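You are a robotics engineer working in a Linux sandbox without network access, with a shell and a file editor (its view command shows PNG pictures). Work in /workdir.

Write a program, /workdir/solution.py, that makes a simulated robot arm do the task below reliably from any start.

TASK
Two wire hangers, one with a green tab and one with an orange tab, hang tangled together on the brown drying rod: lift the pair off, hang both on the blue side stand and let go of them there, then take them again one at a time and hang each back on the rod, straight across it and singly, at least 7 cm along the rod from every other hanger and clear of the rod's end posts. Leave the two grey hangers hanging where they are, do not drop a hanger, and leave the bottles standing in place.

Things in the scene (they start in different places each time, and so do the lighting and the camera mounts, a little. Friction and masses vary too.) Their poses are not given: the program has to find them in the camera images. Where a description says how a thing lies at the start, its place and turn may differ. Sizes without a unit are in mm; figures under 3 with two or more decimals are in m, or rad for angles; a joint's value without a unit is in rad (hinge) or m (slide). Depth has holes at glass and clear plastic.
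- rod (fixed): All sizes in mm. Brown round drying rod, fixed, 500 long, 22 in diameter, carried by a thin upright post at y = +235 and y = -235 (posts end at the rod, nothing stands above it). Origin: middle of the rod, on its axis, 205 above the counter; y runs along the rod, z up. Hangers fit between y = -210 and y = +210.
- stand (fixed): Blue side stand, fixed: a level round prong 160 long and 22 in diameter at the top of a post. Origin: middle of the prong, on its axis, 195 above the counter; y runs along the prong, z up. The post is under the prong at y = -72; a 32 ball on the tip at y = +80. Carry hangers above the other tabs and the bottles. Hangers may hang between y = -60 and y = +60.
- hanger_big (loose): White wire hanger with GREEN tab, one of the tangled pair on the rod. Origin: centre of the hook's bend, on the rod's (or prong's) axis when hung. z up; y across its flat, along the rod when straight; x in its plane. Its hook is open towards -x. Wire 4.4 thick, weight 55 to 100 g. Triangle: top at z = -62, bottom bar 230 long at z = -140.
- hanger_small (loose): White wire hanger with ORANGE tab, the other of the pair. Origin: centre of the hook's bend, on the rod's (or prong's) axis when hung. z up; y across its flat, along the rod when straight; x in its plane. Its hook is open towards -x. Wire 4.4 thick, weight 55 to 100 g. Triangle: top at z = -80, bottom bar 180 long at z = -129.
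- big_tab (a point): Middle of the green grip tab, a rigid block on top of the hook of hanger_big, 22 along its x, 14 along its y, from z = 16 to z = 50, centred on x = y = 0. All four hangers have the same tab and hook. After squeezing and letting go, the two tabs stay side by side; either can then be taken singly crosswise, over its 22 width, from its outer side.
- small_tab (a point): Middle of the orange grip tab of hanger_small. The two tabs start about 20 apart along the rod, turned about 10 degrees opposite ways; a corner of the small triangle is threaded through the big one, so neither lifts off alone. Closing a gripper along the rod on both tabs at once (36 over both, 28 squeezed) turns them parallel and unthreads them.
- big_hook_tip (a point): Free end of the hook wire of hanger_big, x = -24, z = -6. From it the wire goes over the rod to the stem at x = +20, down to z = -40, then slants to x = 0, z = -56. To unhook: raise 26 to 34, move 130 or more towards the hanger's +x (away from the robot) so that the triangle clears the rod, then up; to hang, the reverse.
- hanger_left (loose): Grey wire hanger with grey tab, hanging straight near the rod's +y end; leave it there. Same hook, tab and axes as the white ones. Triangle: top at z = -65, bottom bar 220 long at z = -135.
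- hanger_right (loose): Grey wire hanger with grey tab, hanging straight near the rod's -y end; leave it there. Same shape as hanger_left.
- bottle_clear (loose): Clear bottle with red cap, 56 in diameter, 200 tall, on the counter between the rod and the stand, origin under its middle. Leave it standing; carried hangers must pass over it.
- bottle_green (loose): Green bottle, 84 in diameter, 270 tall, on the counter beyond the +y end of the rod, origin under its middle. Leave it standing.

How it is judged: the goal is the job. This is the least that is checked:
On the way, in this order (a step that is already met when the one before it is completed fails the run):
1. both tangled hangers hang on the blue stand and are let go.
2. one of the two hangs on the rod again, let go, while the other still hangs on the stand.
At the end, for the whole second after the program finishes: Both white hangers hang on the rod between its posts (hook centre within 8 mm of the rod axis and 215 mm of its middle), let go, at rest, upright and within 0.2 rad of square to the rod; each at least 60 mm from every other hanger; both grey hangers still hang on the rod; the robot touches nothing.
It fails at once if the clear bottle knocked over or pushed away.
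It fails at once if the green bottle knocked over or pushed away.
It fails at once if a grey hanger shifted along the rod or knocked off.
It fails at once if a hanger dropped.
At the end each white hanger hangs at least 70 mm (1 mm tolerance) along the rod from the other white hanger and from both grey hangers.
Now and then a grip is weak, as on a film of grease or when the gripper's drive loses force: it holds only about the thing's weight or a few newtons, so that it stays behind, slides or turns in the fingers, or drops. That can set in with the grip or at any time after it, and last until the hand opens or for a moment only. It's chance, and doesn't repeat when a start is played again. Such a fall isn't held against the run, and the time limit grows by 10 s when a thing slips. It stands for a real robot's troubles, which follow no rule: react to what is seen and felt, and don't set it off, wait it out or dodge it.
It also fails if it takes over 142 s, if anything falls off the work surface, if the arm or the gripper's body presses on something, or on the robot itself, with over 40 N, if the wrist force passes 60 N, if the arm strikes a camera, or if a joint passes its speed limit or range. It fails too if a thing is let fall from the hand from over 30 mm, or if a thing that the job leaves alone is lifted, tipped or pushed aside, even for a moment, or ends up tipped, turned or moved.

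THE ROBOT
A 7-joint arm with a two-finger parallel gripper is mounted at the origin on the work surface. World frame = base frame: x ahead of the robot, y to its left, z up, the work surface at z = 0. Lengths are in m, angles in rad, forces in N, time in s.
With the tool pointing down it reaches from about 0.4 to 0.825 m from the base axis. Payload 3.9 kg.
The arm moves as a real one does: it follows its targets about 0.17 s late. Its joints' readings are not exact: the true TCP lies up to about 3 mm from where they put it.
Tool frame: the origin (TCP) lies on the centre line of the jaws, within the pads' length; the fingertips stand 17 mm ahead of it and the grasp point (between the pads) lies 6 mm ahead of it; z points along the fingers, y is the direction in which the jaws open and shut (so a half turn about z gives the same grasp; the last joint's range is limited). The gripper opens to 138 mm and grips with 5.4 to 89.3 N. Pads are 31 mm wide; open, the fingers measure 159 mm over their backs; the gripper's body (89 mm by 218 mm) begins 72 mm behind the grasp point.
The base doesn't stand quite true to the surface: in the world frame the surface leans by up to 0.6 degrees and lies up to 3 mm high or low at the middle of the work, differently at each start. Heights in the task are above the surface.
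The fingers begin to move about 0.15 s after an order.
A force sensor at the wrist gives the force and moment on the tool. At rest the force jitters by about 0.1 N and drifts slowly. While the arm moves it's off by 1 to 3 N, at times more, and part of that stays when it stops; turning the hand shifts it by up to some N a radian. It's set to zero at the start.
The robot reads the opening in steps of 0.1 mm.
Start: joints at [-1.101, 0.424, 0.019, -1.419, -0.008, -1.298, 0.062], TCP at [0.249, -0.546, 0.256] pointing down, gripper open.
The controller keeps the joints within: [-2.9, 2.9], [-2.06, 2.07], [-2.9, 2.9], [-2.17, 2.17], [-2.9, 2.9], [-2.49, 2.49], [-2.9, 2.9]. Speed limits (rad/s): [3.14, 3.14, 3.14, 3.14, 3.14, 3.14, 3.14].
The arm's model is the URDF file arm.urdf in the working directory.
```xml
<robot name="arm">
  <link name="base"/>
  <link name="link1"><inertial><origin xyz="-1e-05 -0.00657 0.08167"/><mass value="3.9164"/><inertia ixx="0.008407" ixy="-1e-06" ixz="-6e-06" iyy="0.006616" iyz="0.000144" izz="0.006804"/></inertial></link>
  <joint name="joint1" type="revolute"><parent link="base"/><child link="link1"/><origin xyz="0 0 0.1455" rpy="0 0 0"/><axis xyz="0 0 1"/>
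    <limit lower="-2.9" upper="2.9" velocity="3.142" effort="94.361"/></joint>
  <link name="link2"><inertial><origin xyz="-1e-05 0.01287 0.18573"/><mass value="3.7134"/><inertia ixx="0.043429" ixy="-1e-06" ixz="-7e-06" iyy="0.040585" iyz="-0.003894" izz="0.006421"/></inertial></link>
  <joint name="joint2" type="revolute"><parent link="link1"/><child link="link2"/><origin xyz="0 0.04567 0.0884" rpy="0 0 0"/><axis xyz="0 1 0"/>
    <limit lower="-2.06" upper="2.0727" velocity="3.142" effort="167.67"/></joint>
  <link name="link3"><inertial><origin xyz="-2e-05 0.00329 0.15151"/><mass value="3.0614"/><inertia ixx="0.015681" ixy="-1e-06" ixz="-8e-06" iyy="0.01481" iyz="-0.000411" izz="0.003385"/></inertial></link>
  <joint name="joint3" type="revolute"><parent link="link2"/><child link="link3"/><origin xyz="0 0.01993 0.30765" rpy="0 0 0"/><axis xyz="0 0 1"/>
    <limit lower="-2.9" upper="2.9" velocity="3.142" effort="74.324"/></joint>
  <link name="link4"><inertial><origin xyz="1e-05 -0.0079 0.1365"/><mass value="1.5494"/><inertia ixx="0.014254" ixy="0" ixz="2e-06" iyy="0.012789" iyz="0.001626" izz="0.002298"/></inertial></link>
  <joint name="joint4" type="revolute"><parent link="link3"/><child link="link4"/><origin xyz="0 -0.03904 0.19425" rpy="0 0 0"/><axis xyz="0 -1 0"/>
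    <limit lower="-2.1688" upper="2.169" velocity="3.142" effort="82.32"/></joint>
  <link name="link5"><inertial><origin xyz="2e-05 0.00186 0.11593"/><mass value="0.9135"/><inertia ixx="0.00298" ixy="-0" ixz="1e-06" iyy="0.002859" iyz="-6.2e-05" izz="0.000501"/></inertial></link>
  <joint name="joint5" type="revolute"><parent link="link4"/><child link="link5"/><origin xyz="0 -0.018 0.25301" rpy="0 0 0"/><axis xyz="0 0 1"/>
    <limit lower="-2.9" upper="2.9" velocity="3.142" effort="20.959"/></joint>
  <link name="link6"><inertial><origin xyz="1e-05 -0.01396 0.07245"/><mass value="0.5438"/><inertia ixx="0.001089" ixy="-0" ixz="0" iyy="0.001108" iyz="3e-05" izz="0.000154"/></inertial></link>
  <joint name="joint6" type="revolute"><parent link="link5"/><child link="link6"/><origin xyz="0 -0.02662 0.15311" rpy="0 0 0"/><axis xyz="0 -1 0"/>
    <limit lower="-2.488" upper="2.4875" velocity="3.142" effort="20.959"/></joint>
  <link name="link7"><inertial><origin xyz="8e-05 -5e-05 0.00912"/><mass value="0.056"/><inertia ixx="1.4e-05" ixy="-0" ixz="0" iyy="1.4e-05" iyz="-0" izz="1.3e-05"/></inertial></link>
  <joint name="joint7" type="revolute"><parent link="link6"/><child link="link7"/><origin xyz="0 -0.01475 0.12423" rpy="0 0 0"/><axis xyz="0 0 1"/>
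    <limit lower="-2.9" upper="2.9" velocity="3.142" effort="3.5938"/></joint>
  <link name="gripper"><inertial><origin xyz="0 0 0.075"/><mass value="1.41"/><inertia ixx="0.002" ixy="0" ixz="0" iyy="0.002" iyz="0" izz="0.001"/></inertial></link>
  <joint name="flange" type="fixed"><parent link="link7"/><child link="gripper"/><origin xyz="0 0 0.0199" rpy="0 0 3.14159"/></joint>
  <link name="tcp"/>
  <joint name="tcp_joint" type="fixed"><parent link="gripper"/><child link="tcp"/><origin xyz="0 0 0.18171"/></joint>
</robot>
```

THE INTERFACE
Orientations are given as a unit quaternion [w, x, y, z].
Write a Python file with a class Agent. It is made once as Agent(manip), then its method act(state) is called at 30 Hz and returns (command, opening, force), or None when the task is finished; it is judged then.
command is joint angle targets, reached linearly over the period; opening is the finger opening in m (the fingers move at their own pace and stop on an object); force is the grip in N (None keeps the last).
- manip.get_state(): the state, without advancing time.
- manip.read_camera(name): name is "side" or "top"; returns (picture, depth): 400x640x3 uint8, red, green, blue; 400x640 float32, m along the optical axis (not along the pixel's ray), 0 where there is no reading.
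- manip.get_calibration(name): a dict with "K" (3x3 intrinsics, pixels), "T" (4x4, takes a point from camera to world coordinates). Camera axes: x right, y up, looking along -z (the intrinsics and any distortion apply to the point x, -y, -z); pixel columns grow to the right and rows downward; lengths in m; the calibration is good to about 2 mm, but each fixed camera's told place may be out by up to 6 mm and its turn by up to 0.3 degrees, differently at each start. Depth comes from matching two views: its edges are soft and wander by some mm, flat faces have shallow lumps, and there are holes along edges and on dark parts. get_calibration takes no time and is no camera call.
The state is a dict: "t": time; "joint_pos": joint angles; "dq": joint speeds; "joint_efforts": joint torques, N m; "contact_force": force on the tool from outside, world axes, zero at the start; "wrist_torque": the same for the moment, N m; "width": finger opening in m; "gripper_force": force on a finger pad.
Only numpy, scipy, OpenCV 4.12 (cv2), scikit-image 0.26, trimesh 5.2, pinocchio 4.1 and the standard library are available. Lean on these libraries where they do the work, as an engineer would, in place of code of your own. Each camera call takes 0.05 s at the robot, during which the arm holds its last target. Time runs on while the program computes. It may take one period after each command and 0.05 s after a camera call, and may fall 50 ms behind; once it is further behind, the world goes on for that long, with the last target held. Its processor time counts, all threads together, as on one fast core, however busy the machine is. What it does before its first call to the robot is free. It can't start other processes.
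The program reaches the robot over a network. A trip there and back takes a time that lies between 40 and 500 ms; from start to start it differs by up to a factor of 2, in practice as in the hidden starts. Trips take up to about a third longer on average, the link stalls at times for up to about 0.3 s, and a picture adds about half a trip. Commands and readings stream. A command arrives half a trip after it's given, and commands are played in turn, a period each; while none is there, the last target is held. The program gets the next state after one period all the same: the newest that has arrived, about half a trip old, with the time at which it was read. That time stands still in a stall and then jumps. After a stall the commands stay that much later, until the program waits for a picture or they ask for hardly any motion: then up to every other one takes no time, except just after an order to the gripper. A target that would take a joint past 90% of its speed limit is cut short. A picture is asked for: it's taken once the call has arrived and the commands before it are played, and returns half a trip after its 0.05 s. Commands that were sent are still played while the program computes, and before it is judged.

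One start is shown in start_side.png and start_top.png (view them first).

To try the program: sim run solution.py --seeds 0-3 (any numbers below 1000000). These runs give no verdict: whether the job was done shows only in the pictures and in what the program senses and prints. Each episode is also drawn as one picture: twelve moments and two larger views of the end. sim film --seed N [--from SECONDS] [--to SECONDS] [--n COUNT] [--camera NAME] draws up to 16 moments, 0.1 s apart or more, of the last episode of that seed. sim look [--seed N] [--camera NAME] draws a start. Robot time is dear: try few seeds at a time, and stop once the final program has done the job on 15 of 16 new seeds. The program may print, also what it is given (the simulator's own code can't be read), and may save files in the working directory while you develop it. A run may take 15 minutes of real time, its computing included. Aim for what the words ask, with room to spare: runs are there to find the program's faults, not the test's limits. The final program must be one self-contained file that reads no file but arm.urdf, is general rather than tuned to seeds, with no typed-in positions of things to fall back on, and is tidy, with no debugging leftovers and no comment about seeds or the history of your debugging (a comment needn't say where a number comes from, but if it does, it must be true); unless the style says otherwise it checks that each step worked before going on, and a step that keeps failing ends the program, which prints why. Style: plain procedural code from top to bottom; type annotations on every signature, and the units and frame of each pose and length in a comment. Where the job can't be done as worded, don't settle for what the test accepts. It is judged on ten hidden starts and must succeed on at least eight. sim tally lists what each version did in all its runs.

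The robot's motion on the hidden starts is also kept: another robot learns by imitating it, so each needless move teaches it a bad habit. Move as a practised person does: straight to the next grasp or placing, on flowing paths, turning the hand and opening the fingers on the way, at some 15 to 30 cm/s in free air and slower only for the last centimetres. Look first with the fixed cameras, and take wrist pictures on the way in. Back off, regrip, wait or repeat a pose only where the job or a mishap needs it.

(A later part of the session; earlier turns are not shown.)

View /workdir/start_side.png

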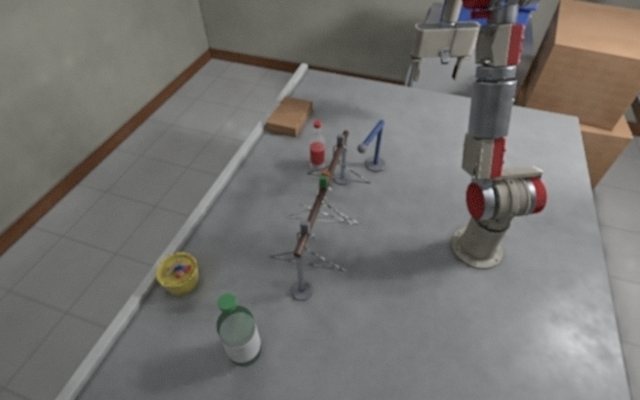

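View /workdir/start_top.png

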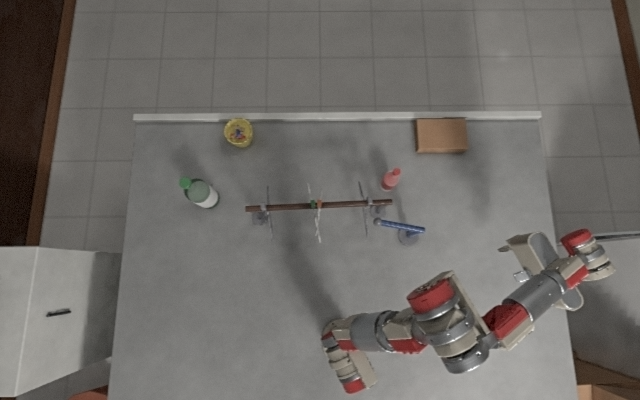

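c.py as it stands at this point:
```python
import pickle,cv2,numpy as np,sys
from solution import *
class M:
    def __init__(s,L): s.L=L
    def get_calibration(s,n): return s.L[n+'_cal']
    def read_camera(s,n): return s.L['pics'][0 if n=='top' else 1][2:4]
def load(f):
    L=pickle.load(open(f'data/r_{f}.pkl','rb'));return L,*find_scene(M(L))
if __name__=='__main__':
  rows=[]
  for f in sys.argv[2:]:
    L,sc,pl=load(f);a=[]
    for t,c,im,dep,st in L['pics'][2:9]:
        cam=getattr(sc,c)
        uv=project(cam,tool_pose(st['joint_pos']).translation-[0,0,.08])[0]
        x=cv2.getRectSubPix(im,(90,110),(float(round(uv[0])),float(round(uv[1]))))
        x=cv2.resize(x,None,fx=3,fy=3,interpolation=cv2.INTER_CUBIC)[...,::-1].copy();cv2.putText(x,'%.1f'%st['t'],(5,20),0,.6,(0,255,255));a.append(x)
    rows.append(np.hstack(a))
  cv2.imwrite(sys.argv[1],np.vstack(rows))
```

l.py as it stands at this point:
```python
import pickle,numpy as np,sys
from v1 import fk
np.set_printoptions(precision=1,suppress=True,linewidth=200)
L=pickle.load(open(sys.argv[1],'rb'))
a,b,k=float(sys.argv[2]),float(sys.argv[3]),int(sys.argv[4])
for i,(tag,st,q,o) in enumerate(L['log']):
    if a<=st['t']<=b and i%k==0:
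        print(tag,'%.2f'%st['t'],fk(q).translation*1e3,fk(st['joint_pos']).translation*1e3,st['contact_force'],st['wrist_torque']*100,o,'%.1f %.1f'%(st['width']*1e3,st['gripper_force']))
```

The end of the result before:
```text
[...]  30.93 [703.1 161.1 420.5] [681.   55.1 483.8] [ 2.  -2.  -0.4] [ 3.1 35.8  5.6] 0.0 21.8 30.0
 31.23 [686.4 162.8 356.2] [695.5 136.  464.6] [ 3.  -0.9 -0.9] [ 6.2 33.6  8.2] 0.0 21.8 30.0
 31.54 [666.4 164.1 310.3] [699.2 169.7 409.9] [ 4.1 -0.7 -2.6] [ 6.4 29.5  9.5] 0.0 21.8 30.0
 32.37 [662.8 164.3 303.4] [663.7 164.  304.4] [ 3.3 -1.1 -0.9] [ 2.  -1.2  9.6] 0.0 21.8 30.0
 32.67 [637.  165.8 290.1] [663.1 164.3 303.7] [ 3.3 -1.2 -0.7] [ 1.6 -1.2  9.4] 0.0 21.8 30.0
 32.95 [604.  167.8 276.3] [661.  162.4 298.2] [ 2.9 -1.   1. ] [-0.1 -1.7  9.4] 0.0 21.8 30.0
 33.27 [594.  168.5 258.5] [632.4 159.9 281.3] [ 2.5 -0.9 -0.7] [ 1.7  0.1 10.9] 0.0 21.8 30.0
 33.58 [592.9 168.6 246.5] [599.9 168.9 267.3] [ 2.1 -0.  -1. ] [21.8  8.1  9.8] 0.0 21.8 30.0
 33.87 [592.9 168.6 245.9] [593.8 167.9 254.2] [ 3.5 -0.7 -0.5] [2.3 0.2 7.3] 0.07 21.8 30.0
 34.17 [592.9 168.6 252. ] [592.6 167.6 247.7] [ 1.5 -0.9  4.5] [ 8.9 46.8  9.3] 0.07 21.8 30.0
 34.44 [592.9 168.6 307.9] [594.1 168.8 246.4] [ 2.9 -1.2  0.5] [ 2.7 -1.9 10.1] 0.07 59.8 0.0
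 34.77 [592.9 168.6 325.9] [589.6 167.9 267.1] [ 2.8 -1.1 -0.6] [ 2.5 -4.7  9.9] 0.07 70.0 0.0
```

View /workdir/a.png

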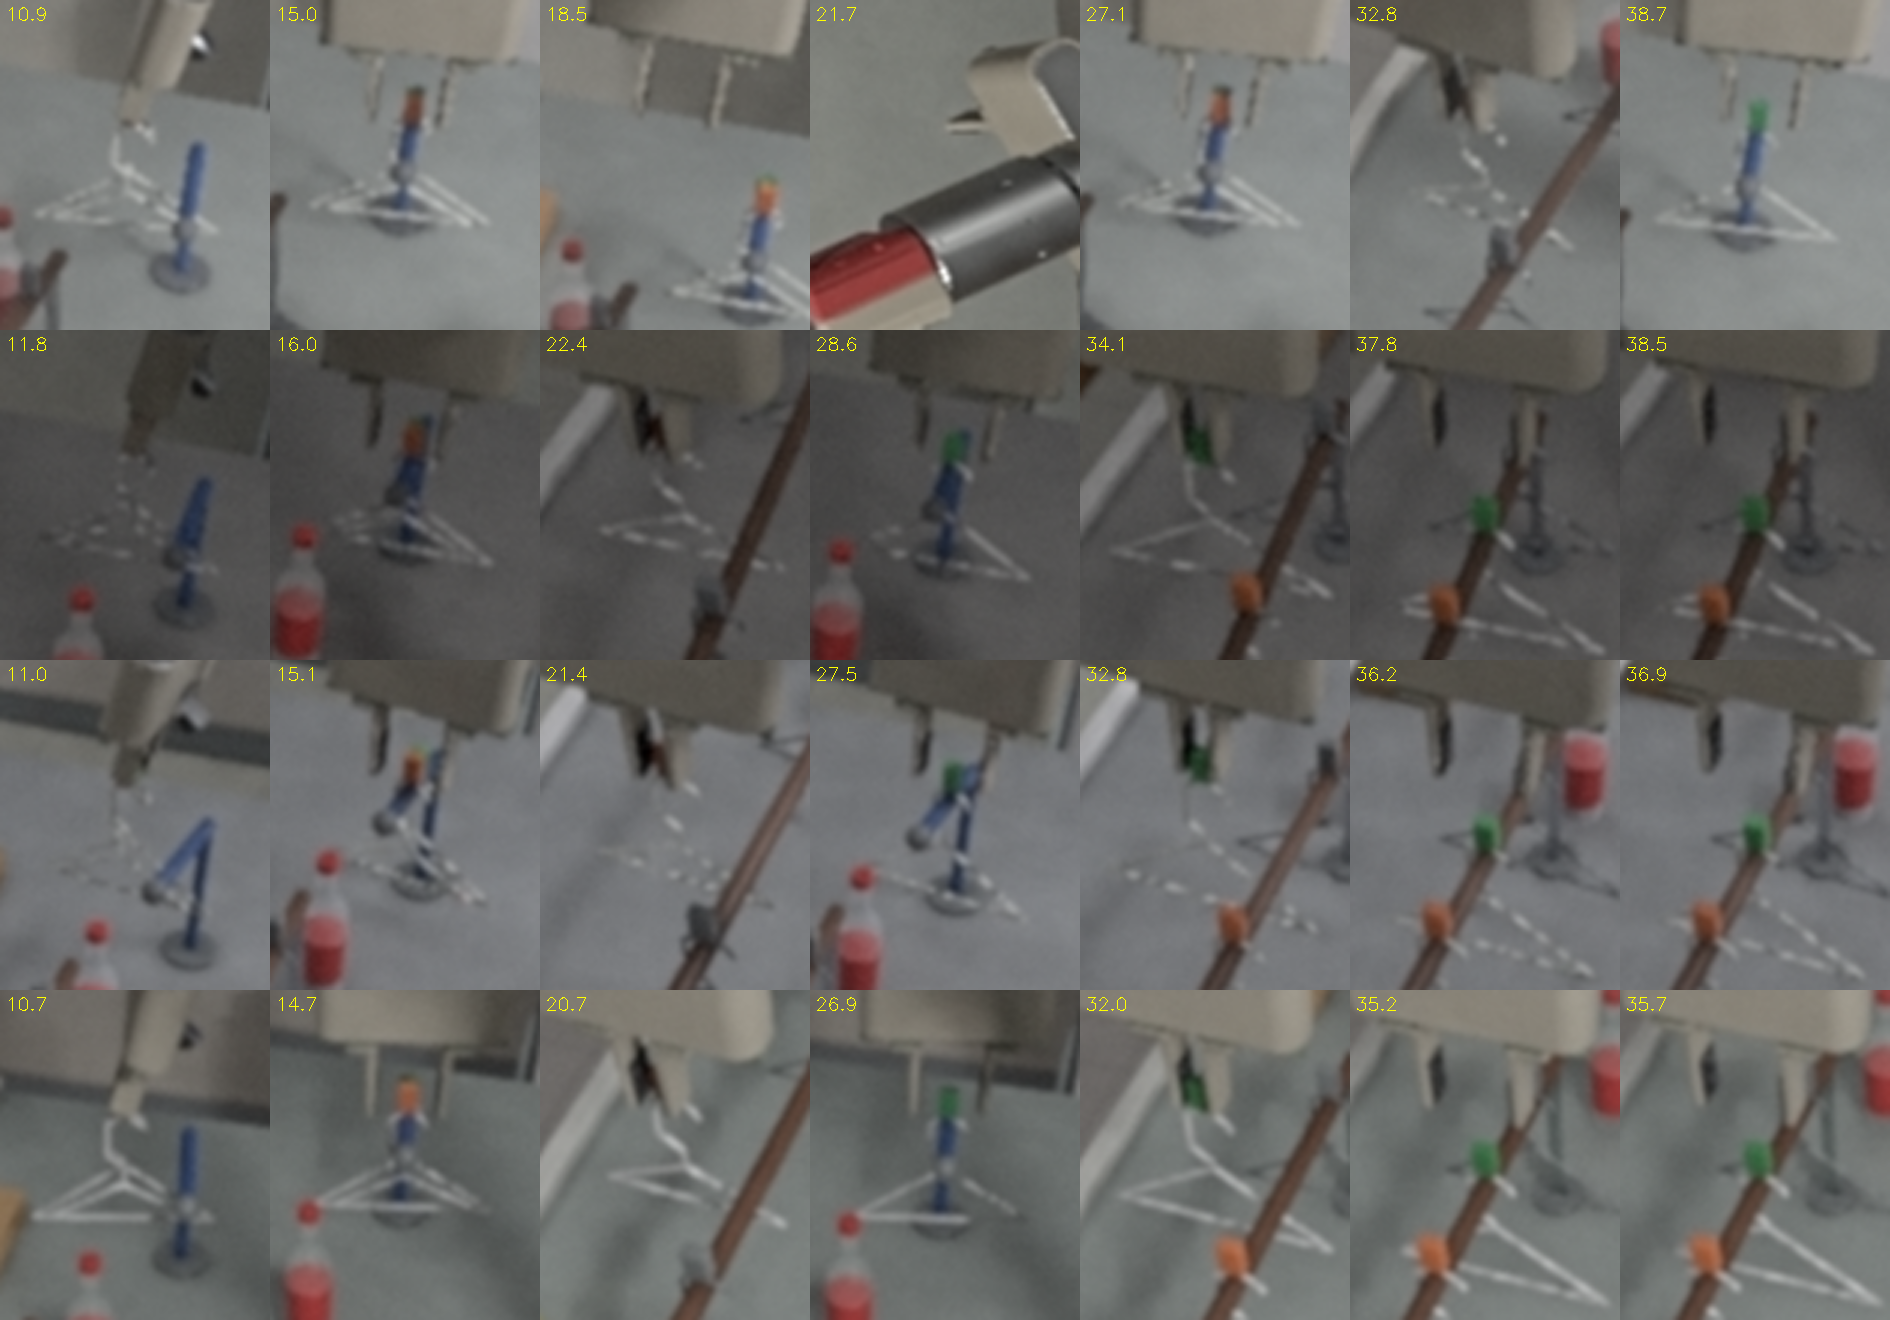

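```bash
cd /workdir; cat > d.py <<'E'
from c import *
np.set_printoptions(precision=0,suppress=True,linewidth=200)
def m(sc,v,pose,pts,mode):
    w=np.maximum(wire_map(v)-sc.backdrop,0)
    turns=[frame(z=.033)*frame(pitch=a)*frame(z=-.033) for a in np.linspace(-.12,.12,7)]
    sh=(np.mgrid[-.012:.018:.002,0:1,-.026:.018:.002] if mode=='z' else np.mgrid[-.012:.018:.002,-.022:.022:.002,0:1]).reshape(3,-1).T
    r,s=match_wires(v.camera,w,pose,pts,turns,sh);return (apply(r,[0,0,.033])-[0,0,.033])*1e3,s
R=[]
for f in '2589015 2527532 2501164 2516921 2504676 2513671 2882145 2314747 2779650 2875552 2515986 2836184 2658697 2460658 2542129 2760927 2501487 2667995'.split():
    L,sc,pl=load(f);near,far=hanging_on(pl,'rod');P=[p for p in L['pics'][2:] if p[1]=='side']
    if P[0][0]:
        D={p[0]:p for p in P};P=[D[k] for k in('pair prehang','single0 pre','single0 prehang','single1 grip','single1 prehang')]
    V=[make_view(sc.side,*p[2:4]) for p in P[:5]];T=[tool_pose(p[4]['joint_pos']) for p in P[:5]]
    y0=-.015 if P[0][0] else stand_slot(sc,[])
    both=np.r_[wire_points(near)+(0,.007,0),wire_points(far)-(0,.007,0)]
    a=m(sc,V[0],T[0]*flat_grip().inverse(),both,'z')
    r1=m(sc,V[1],sc.bars['stand']*frame(y=y0),both,'y');r2=m(sc,V[3],sc.bars['stand']*frame(y=y0-.007),wire_points(far),'y')
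    b=m(sc,V[2],T[2]*cross_grip(.0135).inverse(),wire_points(near),'z');c=m(sc,V[4],T[4]*cross_grip(0).inverse(),wire_points(far),'z')
    b2=m(sc,V[2],T[2]*cross_grip(.0135).inverse()*frame(y=r1[0][1]/1e3),wire_points(near),'z');c2=m(sc,V[4],T[4]*cross_grip(0).inverse()*frame(y=r2[0][1]/1e3),wire_points(far),'z')
    print(f,'pair',a[0],'| ref',r1[0],'%.2f'%r1[1],b[0],b2[0],'| ref',r2[0],'%.2f'%r2[1],c[0],c2[0]);R.append([a[0][2],b[0][2],b2[0][2],c[0][2],c2[0][2]])
print(np.mean(R,0).round(1).tolist(),np.std(R,0).round(1).tolist())
L,sc,pl=load('2760927');P=L['pics'][7:]
uv=project(sc.side,tool_pose(P[0][4]['joint_pos']).translation-[0,-.03,.18])[0];c=(float(round(uv[0])),float(round(uv[1])))
I=[cv2.getRectSubPix(p[2],(110,90),c).astype(float) for p in P]
a=[I[0]]+[np.clip(128+4*(I[i]-I[i+1]),0,255) for i in range(11)]
cv2.imwrite('a.png',cv2.resize(np.vstack([np.hstack(a[:6]),np.hstack(a[6:])]).astype('u1')[...,::-1],None,fx=2.8,fy=2.8))
E
python d.py; python l.py data/r_2760927.pkl 33 36 3 | cut -c1-140
```

View /workdir/a.png

```text
2589015 pair [-6.  0. -6.] | ref [2. 2. 0.] 0.45 [ 2.  0. -4.] [ 0.  0. -2.] | ref [0. 2. 0.] 0.49 [0. 0. 0.] [-2.  0.  2.]
2527532 pair [ 8.  0. -4.] | ref [0. 0. 0.] 0.54 [6. 0. 0.] [6. 0. 0.] | ref [2. 0. 0.] 0.56 [6. 0. 2.] [6. 0. 2.]
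2501164 pair [-2.  0.  0.] | ref [0. 0. 0.] 0.57 [4. 0. 2.] [4. 0. 2.] | ref [-2. -4.  0.] 0.59 [0. 0. 2.] [ 4.  0. -4.]
2516921 pair [4. 0. 4.] | ref [0. 0. 0.] 0.44 [ 8.  0. -4.] [ 8.  0. -4.] | ref [0. 0. 0.] 0.43 [ 8.  0. -2.] [ 8.  0. -2.]
2504676 pair [10.  0. -4.] | ref [8. 0. 0.] 0.48 [ 0.  0. -4.] [ 0.  0. -4.] | ref [ 4. -2.  0.] 0.46 [ 2.  0. -2.] [ 2.  0. -4.]
2513671 pair [4. 0. 0.] | ref [4. 0. 0.] 0.43 [0. 0. 0.] [0. 0. 0.] | ref [0. 0. 0.] 0.43 [2. 0. 2.] [2. 0. 2.]
2882145 pair [-4.  0. 14.] | ref [-10.  -6.   0.] 0.34 [2. 0. 2.] [ 4.  0. -6.] | ref [ -6. -10.   0.] 0.31 [ 2.  0. 10.] [ 8.  0. -2.]
2314747 pair [2. 0. 2.] | ref [8. 4. 0.] 0.48 [ 4.  0. -6.] [0. 0. 2.] | ref [6. 2. 0.] 0.42 [ 2.  0. -2.] [0. 0. 0.]
2779650 pair [-4.  0.  6.] | ref [-4. -4.  0.] 0.39 [4. 0. 2.] [ 4.  0. -4.] | ref [-2. -6.  0.] 0.35 [6. 0. 6.] [8. 0. 0.]
2875552 pair [4. 0. 4.] | ref [10.  0.  0.] 0.53 [ 2.  0. -2.] [ 2.  0. -2.] | ref [2. 2. 0.] 0.50 [4. 0. 2.] [4. 0. 4.]
2515986 pair [12.  0. -2.] | ref [6. 4. 0.] 0.58 [6. 0. 0.] [4. 0. 6.] | ref [14.  4.  0.] 0.61 [14.  0. -6.] [10.  0.  0.]
2836184 pair [10.  0.  2.] | ref [-2.  2.  0.] 0.45 [10.  0. -4.] [8. 0. 0.] | ref [-2.  2.  0.] 0.37 [ 6.  0. -2.] [4. 0. 2.]
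2658697 pair [2. 0. 6.] | ref [4. 2. 0.] 0.49 [ 2.  0. -8.] [ 2.  0. -6.] | ref [2. 2. 0.] 0.49 [  6.   0. -14.] [  4.   0. -10.]
2460658 pair [6. 0. 0.] | ref [2. 0. 0.] 0.61 [ 4.  0. -2.] [ 4.  0. -2.] | ref [2. 2. 0.] 0.54 [ 6.  0. -4.] [ 4.  0. -2.]
2542129 pair [12.  0.  0.] | ref [ 0. -2.  0.] 0.60 [ 0.  0. 10.] [2. 0. 6.] | ref [ 0. -2.  0.] 0.57 [6. 0. 2.] [6. 0. 0.]
2760927 pair [8. 0. 2.] | ref [-2.  0.  0.] 0.39 [ 6.  0. -8.] [ 6.  0. -8.] | ref [6. 2. 0.] 0.37 [ 8.  0. -8.] [ 6.  0. -6.]
2501487 pair [8. 0. 0.] | ref [-2.  0.  0.] 0.59 [ 4.  0. -2.] [ 4.  0. -2.] | ref [4. 0. 0.] 0.55 [4. 0. 6.] [4. 0. 6.]
2667995 pair [14.  0.  2.] | ref [4. 0. 0.] 0.45 [6. 0. 2.] [6. 0. 2.] | ref [-6. -2.  0.] 0.41 [0. 0. 4.] [0. 0. 2.]
[1.4, -1.4, -1.2, -0.2, -0.6] [4.4, 4.2, 3.8, 5.5, 3.7]
 33.06 [571.9  86.3 300. ] [581.6  86.1 305.7] [-0.1 -2.3 -0.6] [10.4  1.2 -8. ] 0.0 21.9 11.6
 33.19 [559.8  86.8 293.8] [581.6  86.1 305.4] [-0.  -2.2 -0.6] [10.7  0.7 -7.5] 0.0 21.9 11.6
 33.27 [547.   87.3 288. ] [581.5  86.  305.3] [ 0.  -2.3 -0.5] [10.6  1.5 -6.4] 0.0 21.9 11.6
 33.35 [535.1  87.7 283.5] [581.5  86.  305.3] [-0.1 -2.4 -0.4] [11.1 -0.3 -6.5] 0.0 21.9 11.6
 33.45 [525.1  88.  279.3] [581.5  86.  305.2] [ 0.1 -2.3 -0.1] [ 9.9 -0.5 -6.9] 0.0 21.9 11.6
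 33.53 [518.4  88.3 273.9] [581.1  86.  304.3] [-0.2 -2.4  0.1] [11.3 -1.4 -7.6] 0.0 21.9 11.6
 33.63 [514.8  88.5 267.7] [579.5  86.5 298.8] [ 0.2 -2.  -0.7] [13.1 -5.9 -8.2] 0.0 21.9 11.6
 33.76 [513.   88.6 261.7] [567.8  86.  292.8] [-0.  -1.6 -0.7] [ 8.1 -0.8 -4.9] 0.0 21.9 11.6
 33.81 [512.1  88.6 256.3] [562.5  86.2 290.3] [ 0.2 -1.7 -0.6] [ 8.2 -0.3 -5.5] 0.0 21.9 11.6
 33.91 [511.7  88.7 251.6] [550.4  87.  285.2] [ 1.4 -1.2  0.1] [11.5  2.7 -6.4] 0.0 21.9 11.6
 33.98 [511.6  88.7 248.4] [541.5  87.9 282. ] [ 0.8 -2.6 -0.1] [10.2  3.  -8.1] 0.0 21.9 11.6
 34.18 [511.6  88.7 247.3] [521.4  88.2 273.4] [-0.8 -2.7 -0.5] [ 9.   7.5 -7.8] 0.0 21.9 11.6
 34.28 [511.6  88.7 247.2] [517.   88.5 268.6] [-0.2 -2.2 -0.5] [11.6  0.4 -8.5] 0.0 21.9 11.6
 34.37 [511.6  88.7 247.2] [514.6  88.5 264.2] [-0.5 -2.7 -0.7] [11.2  2.5 -7.2] 0.07 21.9 11.6
 34.42 [511.6  88.7 247.2] [513.5  88.5 261.2] [-0.6 -2.2  0. ] [13.2  1.7 -7.9] 0.07 21.9 11.6
 34.57 [511.6  88.7 247.3] [512.1  88.2 254.9] [-0.4 -2.5 -1.2] [ 8.6 -0.5 -6.7] 0.07 21.9 11.6
 34.68 [511.6  88.7 250.4] [511.6  88.1 251.6] [ 0.1 -1.7 -0.3] [11.1  2.2 -6. ] 0.07 21.9 11.6
 34.78 [511.6  88.7 262.6] [511.3  88.  250.4] [-1.  -2.2  1.4] [13.  21.4 -7.4] 0.07 21.9 11.6
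 34.80 [511.6  88.7 282.2] [511.3  88.  250.2] [-0.9 -2.1  1.6] [10.8 22.2 -6.8] 0.07 21.9 11.6
 34.88 [511.6  88.7 302.9] [511.2  88.  249.8] [-1.  -2.3  1.4] [12.  21.4 -8.4] 0.07 21.9 11.6
 35.07 [511.6  88.7 319.3] [512.   89.  249.1] [-0.2 -2.   0.7] [12.9 -1.2 -8.4] 0.07 32.9 0.0
 35.16 [511.6  88.7 326.4] [512.1  89.1 248.4] [ 0.  -2.   0.7] [ 9.5 -0.1 -7.8] 0.07 55.8 0.0
 35.27 [511.6  88.7 327.2] [511.9  89.2 248.3] [-0.3 -2.4  0.4] [12.6 -1.2 -6.4] 0.07 68.5 0.0
 35.37 [511.6  88.7 327.2] [509.1  88.7 250.2] [-1.4 -1.3 -1.9] [11.3  1.1 -5.9] 0.07 69.8 0.0
 35.42 [511.6  88.7 327.2] [507.9  88.5 255.7] [-1.5 -2.1 -1.7] [11.   2.1 -8.3] 0.07 69.9 0.0
```

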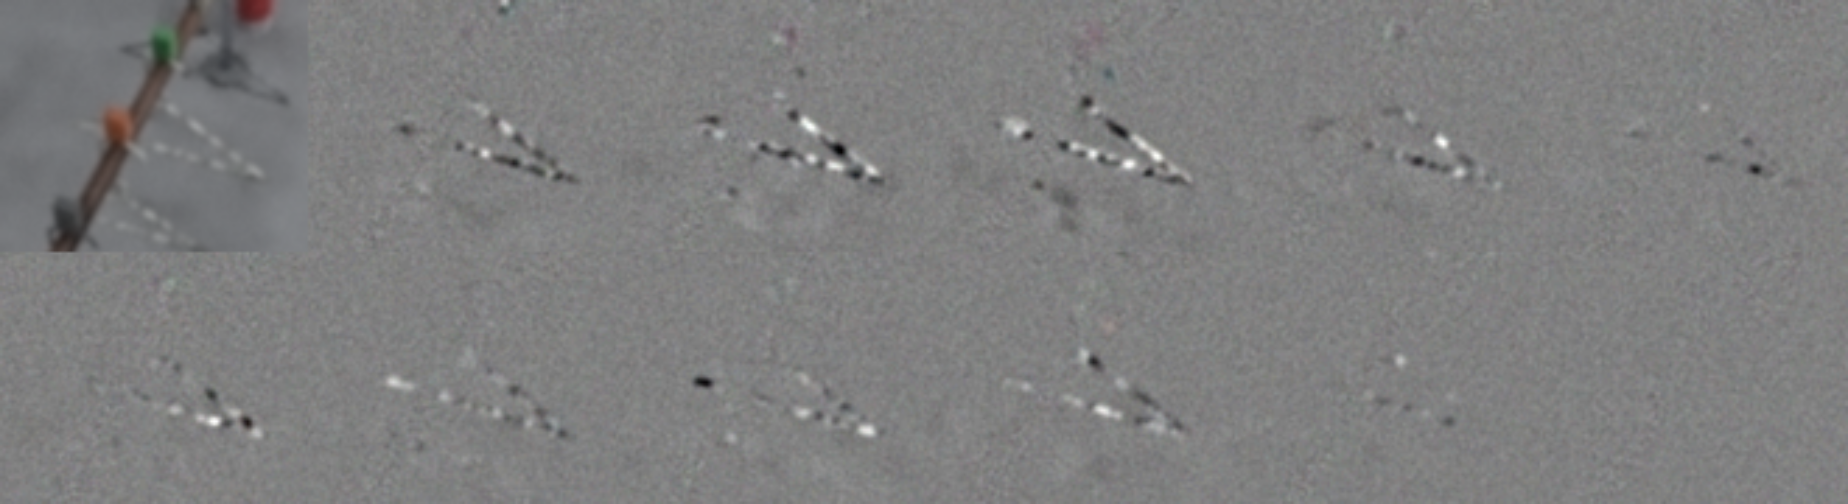

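```bash
cd /workdir; cat > weak.py <<'E'
import pickle,glob,numpy as np,sys,itertools
for f in sys.argv[1:] or glob.glob('data/r_*.pkl'):
    L=pickle.load(open(f,'rb'))['log'];out=[]
    for k,g in itertools.groupby(L,lambda l:0.5<l[1]['gripper_force']<24):
        g=list(g)
        if k and len(g)>3: out.append((round(g[0][1]['t'],1),round(g[-1][1]['t'],1),round(np.median([l[1]['gripper_force'] for l in g]),1)))
    if out: print(f,out)
E
python weak.py
cat > droptail.py <<'E'

_carry,_step=carry,step_to
DROP=dict(n=0,tick=None)
def carry(robot,*a,**k):
    DROP['n']+=1
    key=int(LOG['top_cal']['T'][0][3]*1e7)
    rng=np.random.default_rng(key)
    which,tick=rng.choice([1,2,3],p=[.25,.375,.375]),rng.integers(30,125)
    if DROP['n']==which: DROP['tick']=tick;print('TEST DROP in carry',which,'tick',tick)
    return (yield from _carry(robot,*a,**k))
def step_to(robot,pose):
    if DROP['tick'] is not None:
        DROP['tick']-=1
        if DROP['tick']==0: robot.opening=.034
        if DROP['tick']==-12: robot.opening=0.;DROP['tick']=None
    yield from _step(robot,pose)
E
cat solution.py devtail.py droptail.py > drop.py; sim run drop.py --seeds 20-24 | grep -v match
```

```text
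data/r_2658697.pkl [(32.6, 36.5, np.float64(12.3))]
data/r_2836184.pkl [(27.9, 28.2, np.float64(7.1))]
data/r_2760927.pkl [(27.8, 34.9, np.float64(11.6))]
data/r_2426492.pkl [(16.0, 16.9, np.float64(3.9))]
seed 20: ran (33.57 s, 0.48 s of it while the program computed)
  peaks (forces smoothed over 0.04 s; joint_speed as a share of its limit): {'wrist_N': 4.28, 'joint_speed': 0.36}
  printed:
    rod [508.8  87.  207.2] stand [ 380.  -241.3  199.4] {'green': -30, 'orange': -52} [-160.5  154. ] bottle [261.2  24.   -0. ] slot -45
      grip t=5.4 27.9 err [ 0.8 -3.1  0.6]
      grip t=14.7 21.8 err [ 1.5 -1.1  0.3]
      grip t=25.2 21.8 err [ 0.6 -0.4  0.1]
    TEST DROP in carry 3 tick 40
    looking for the hangers again
    giving up: the orange hanger is on neither the rod nor the stand
    data/r_2651843.pkl force drops []
seed 21: ran (14.66 s, 0.42 s of it while the program computed)
  peaks (forces smoothed over 0.04 s; joint_speed as a share of its limit): {'wrist_N': 5.77, 'joint_speed': 0.35}
  printed:
    rod [515.  103.2 205.5] stand [ 428.  -201.6  196.5] {'green': 69, 'orange': 47} [-164.2  160. ] bottle [109.9  -9.   -0.1] slot 25
      grip t=5.7 27.9 err [ 1.  -1.6  0.7]
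    TEST DROP in carry 1 tick 65
    looking for the hangers again
    giving up: the green hanger is on neither the rod nor the stand
    data/r_2853783.pkl force drops []
seed 22: ran (38.63 s, 0.38 s of it while the program computed)
  peaks (forces smoothed over 0.04 s; joint_speed as a share of its limit): {'wrist_N': 6.6, 'joint_speed': 0.38}
  printed:
    rod [472.  168.7 203.8] stand [ 570.3 -258.1  193.9] {'green': 37, 'orange': 57} [-170.7  179.7] bottle [-79.  113.5   2.3] slot 0
      grip t=6.3 27.9 err [-0.   0.   0.4]
      grip t=16.1 21.8 err [0.  0.3 0. ]
    looking for the hangers again
      grip t=25.3 27.9 err [0.5 1.4 0.1]
      grip t=28.7 21.8 err [-0.4  0.2 -0.1]
    TEST DROP in carry 3 tick 56
    looking for the hangers again
    giving up: the orange hanger is on neither the rod nor the stand
    data/r_2512363.pkl force drops []
seed 23: ran (15.48 s, 0.42 s of it while the program computed)
  peaks (forces smoothed over 0.04 s; joint_speed as a share of its limit): {'wrist_N': 7.41, 'joint_speed': 0.4}
  printed:
    rod [532.9 144.9 204.7] stand [ 510.6 -249.5  196.4] {'green': 27, 'orange': 44} [-190.6  187.5] bottle [141.1  86.6  -0.3] slot -20
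      grip t=6.0 27.9 err [-0.6  1.8 -0. ]
    TEST DROP in carry 1 tick 66
    looking for the hangers again
    giving up: the green hanger is on neither the rod nor the stand
    data/r_2589486.pkl force drops []
seed 24: ran (15.12 s, 0.09 s of it while the program computed)
  peaks (forces smoothed over 0.04 s; joint_speed as a share of its limit): {'wrist_N': 5.11, 'joint_speed': 0.21}
  printed:
    rod [454.8  74.5 203.6] stand [ 570.4 -366.2  191.2] {'green': -2, 'orange': 15} [-159.2  169.1] bottle [-191.   178.1    0.9] slot 0
      grip t=5.4 28.0 err [-0.3 -0.2  0.1]
    TEST DROP in carry 1 tick 74
    looking for the hangers again
    giving up: the green hanger is on neither the rod nor the stand
    data/r_2544780.pkl force drops []
seed 20 drawn, picture: /workdir/pics/film_32_20.png
seed 21 drawn, picture: /workdir/pics/film_32_21.png
seed 22 drawn, picture: /workdir/pics/film_32_22.png
seed 23 drawn, picture: /workdir/pics/film_32_23.png
seed 24 drawn, picture: /workdir/pics/film_32_24.png
5 run
```

```bash
cd /workdir; python weak.py data/r_2512363.pkl data/r_2651843.pkl; cat > t.py <<'E'
from c import *
a=[]
for f in sys.argv[1:]:
    L,sc,pl=load(f)
    p=[p for p in L['pics'] if p[1]=='top'][-1]
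    a.append(cv2.resize(p[2][115:275,220:480],None,fx=3.5,fy=3.5,interpolation=cv2.INTER_CUBIC)[...,::-1])
a+=[a[0]*0]*(len(a)%2)
cv2.imwrite('a.png',np.vstack([np.hstack(a[i:i+2]) for i in range(0,len(a),2)]))
E
python t.py 2651843 2853783 2512363 2589486 2544780; python l.py data/r_2512363.pkl 16 18 3 | cut -c1-140
```

View /workdir/a.png

```text
data/r_2512363.pkl [(16.3, 17.1, np.float64(4.2))]
 16.06 [ 568.  -237.7  234.9] [ 568.  -237.4  234.9] [1.7 0.9 0.1] [ 6.1 -5.3 -6.2] 0.0 27.2 0.0
 16.15 [ 568.  -237.7  235.1] [ 568.  -237.4  234.9] [1.4 0.9 0.1] [ 8.2 -3.4 -6.2] 0.0 21.8 29.8
 16.25 [ 568.  -237.4  237.2] [ 568.  -237.4  234.9] [1.6 0.8 0. ] [ 6.9 -2.2 -4.1] 0.0 21.8 29.8
 16.37 [ 568.4 -236.5  242.8] [ 567.8 -237.8  234.9] [ 2.   0.4 -0.1] [ 2.6 -0.7 -8.3] 0.0 21.9 4.7
 16.45 [ 569.6 -235.2  250.4] [ 567.6 -238.3  234.9] [ 1.3  1.2 -0.4] [ 8.3 -3.4 -5.1] 0.0 21.9 4.3
 16.55 [ 572.3 -233.5  258.1] [ 567.6 -238.2  234.9] [1.5 1.  0.1] [ 5.6  2.1 -7.3] 0.0 21.9 4.2
 16.65 [ 577.7 -231.1  264.7] [ 567.6 -238.   234.7] [1.4 1.2 0.1] [ 7.9  9.4 -8.1] 0.0 21.9 4.2
 16.75 [ 586.3 -228.4  270.1] [ 568.  -238.1  235.2] [ 0.5  1.5 -0.1] [ 6.8 14.1 -5.9] 0.0 21.9 4.2
 16.83 [ 597.  -225.7  276.4] [ 568.4 -237.7  237.3] [ 1.4  1.2 -0.5] [ 2.9 10.6 -6.5] 0.0 21.9 4.2
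 16.92 [ 608.4 -223.5  285.7] [ 568.6 -237.   240.6] [ 1.4  0.8 -1.3] [ 1.8  9.4 -6.2] 0.0 21.9 4.2
 16.97 [ 620.5 -221.6  297.7] [ 569.  -236.4  243.2] [ 0.4  0.3 -1.4] [ 3.9 13.4 -4.5] 0.0 21.9 4.2
 17.12 [ 633.3 -219.8  312.1] [ 572.3 -234.   253.8] [ 1.1  0.1 -0.2] [ 2.4 11.9 -7. ] 0.0 21.9 4.2
 17.25 [ 646.3 -218.1  328.4] [ 580.  -230.8  266.4] [1.  1.  1.9] [ 8.  -2.3 -5.3] 0.0 4.9 0.0
 17.33 [ 655.6 -217.   341.9] [ 587.  -228.4  271.7] [ 1.5  0.4 -0. ] [ 6.9 -2.4 -4.8] 0.0 0.8 0.0
 17.45 [ 660.7 -216.4  350.3] [ 598.6 -225.2  279.4] [-0.   0.7 -1.9] [ 6.7 -3.7 -5. ] 0.0 0.4 0.0
 17.55 [ 661.9 -216.2  352.5] [ 609.8 -222.9  288.9] [ 1.7  0.7 -0.6] [ 6.6 -0.6 -5.6] 0.07 0.4 0.0
 17.65 [ 661.9 -216.2  352.5] [ 621.7 -221.   300.8] [ 3.1  1.  -0.8] [ 5.5  1.6 -5.5] 0.07 0.4 0.0
 17.77 [ 661.9 -216.2  352.5] [ 636.2 -219.6  317.8] [ 4.  -0.1  1.8] [ 6.1  6.1 -5.9] 0.07 0.4 0.0
 17.87 [ 661.9 -216.2  352.9] [ 647.4 -218.4  332.7] [1.9 0.1 2. ] [ 4.5  7.1 -5.2] 0.07 0.4 0.0
 17.95 [ 661.9 -216.2  353.5] [ 654.5 -217.   342.8] [1.1 0.  1.6] [ 4.5  9.2 -5.4] 0.07 0.4 0.0
```

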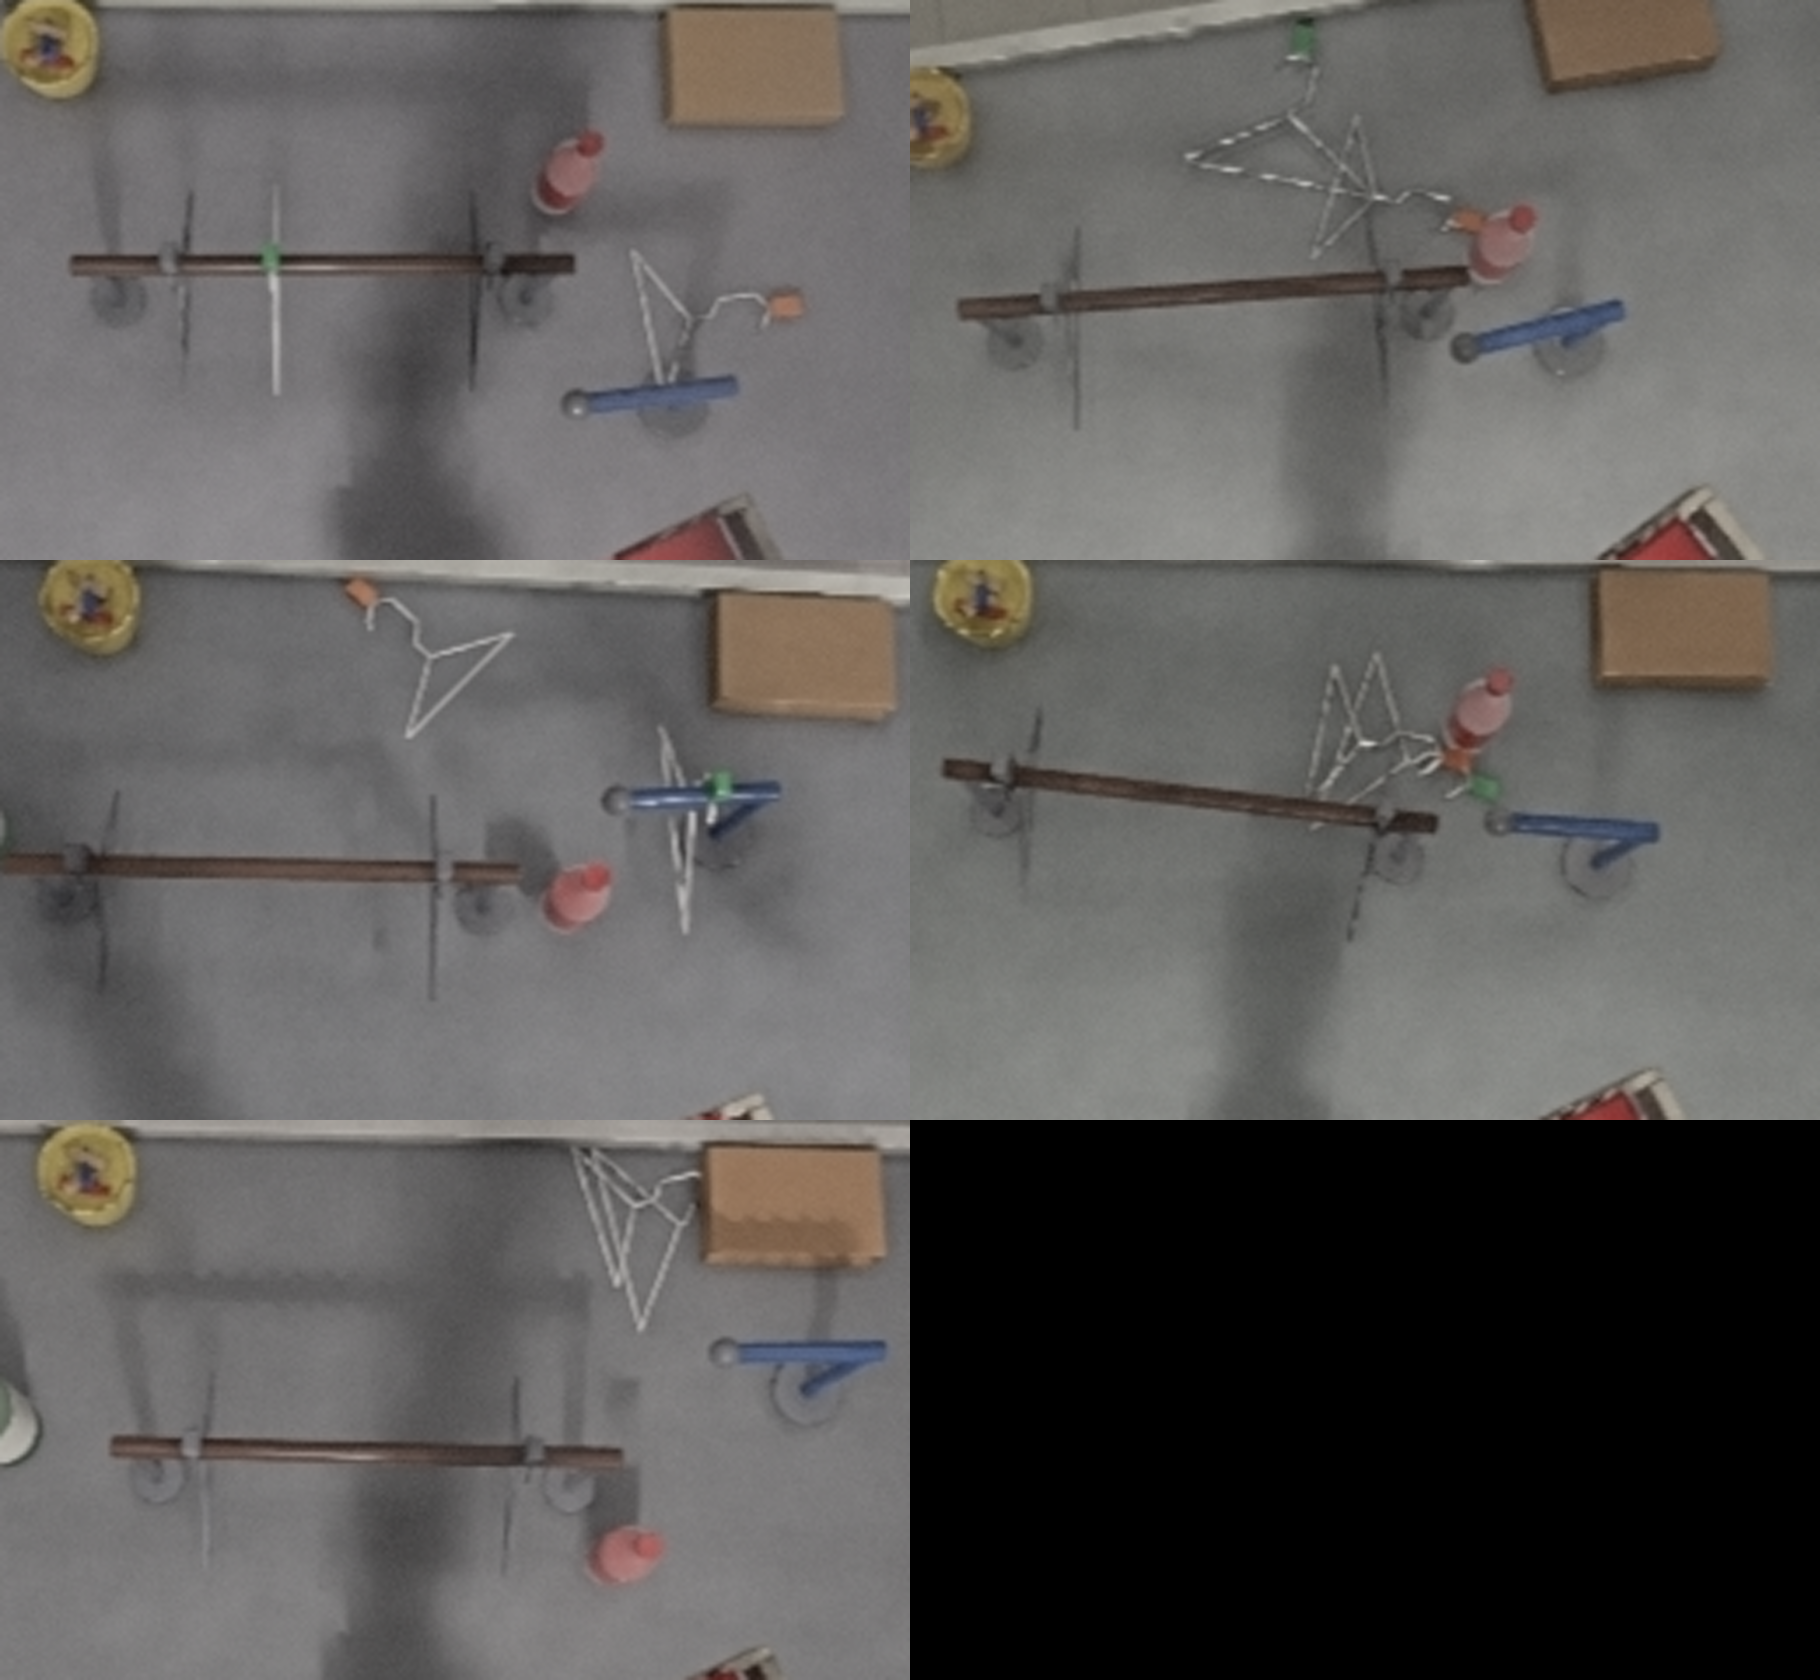

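```bash
cd /workdir; mkdir -p looks; time (for s in $(seq 100 179); do p=$(sim look --seed $s --camera top | sed 's/picture: //'); mv $p looks/$s.png; done); cat > g.py <<'E'
import cv2,numpy as np,glob
from scipy import ndimage as ndi
from skimage import measure
out=[]
for f in sorted(glob.glob('looks/*.png')):
    im=cv2.imread(f)[...,::-1].astype(float);sub=np.zeros((400,640),bool);sub[150:275,170:520]=1
    g=im/np.median(im[sub],0);g/=g.sum(-1,keepdims=True)+.2
    red=g[...,0]-(g[...,1]+g[...,2])/2;blue=g[...,2]-(g[...,1]+g[...,0])/2;yel=g[...,1]-g[...,2]
    def line(m,thr):
        v,u=np.nonzero(m);xy=np.c_[u,v].astype(float)
        l,i=measure.ransac(xy,measure.LineModelND,2,thr,max_trials=300,rng=0);d=l.direction*np.sign(l.direction[0]);return l.origin,d,(xy[i]-l.origin)@d
    o,d,s=line(sub&(blue>.06),2.5);c=o+d*(s.max()-.08/.00345)
    ro,rd,rs=line(sub&(red>.04)&(red<.13)&(np.arange(640)<400),3);end=ro+rd*(np.percentile(rs,.5)+.5/.00345)
    l,n=ndi.label(sub&(red>.1)&(yel<.02));sz=np.bincount(l.ravel())[1:]
    k=[i+1 for i in range(n) if 100<sz[i]<500 and np.nonzero(l==i+1)[0].mean()<265]
    if not k: print(f,'?');continue
    v,u=np.nonzero(l==k[0]);p=np.c_[u,v].astype(float);r=p.mean(0)-[325,270];r/=np.linalg.norm(r);cap=p[p@r>(p@r).max()-8].mean(0)
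    F=lambda q:np.array([(q-c)@[d[1],-d[0]],-(q-c)@d])*3.45
    b,e=F(cap),F(end);Y=np.arange(-48,49)
    room=np.minimum(np.hypot(b[0]-np.clip(b[0],-115,267),b[1]-Y)-28,np.hypot(e[0]-np.clip(e[0],-115,267),np.maximum(e[1]-Y,0)))-9
    out.append((round(room.max()),f,b.round(),e.round(),Y[room.argmax()]))
for o in sorted(out,key=lambda o:o[0])[:22]:print(*o)
print(len(out))
E
python g.py
```

```text
looks/102.png ?
looks/108.png ?
looks/109.png ?
looks/115.png ?
looks/131.png ?
looks/132.png ?
looks/140.png ?
looks/144.png ?
looks/145.png ?
looks/146.png ?
looks/151.png ?
looks/155.png ?
looks/158.png ?
looks/162.png ?
looks/165.png ?
looks/170.png ?
looks/171.png ?
looks/173.png ?
looks/179.png ?
13 looks/138.png [-63.   2.] [-47.  81.] -48
18 looks/118.png [133.   7.] [158. 150.] -48
44 looks/175.png [60. 33.] [165. 123.] -48
51 looks/129.png [92. 40.] [ 73. 115.] -48
59 looks/156.png [107.  48.] [ 50. 154.] -48
73 looks/122.png [-144.   58.] [-147.   86.] -48
84 looks/112.png [-89.  73.] [-20. 152.] -48
97 looks/105.png [140.  86.] [175. 149.] -48
102 looks/142.png [107.  91.] [110. 168.] -48
113 looks/107.png [ 51. 102.] [ 23. 162.] -48
119 looks/141.png [ 76. 108.] [  7. 227.] -48
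123 looks/106.png [140. 112.] [ 61. 144.] -48
123 looks/152.png [ 74. 112.] [-126.  198.] -48
125 looks/124.png [-68. 114.] [-43. 233.] -48
127 looks/113.png [212. 116.] [ 82. 205.] -48
128 looks/103.png [ -9. 117.] [ 87. 137.] -48
132 looks/166.png [-133.  120.] [-171.  191.] -48
132 looks/172.png [178. 121.] [ 41. 146.] -48
134 looks/120.png [ 89. 123.] [ 65. 151.] -48
135 looks/104.png [ 11. 124.] [-31. 186.] -48
137 looks/125.png [  5. 126.] [124. 232.] -48
138 looks/149.png [161. 162.] [88. 99.] -48
61

real	4m13.533s
user	0m4.582s
sys	0m1.288s
```

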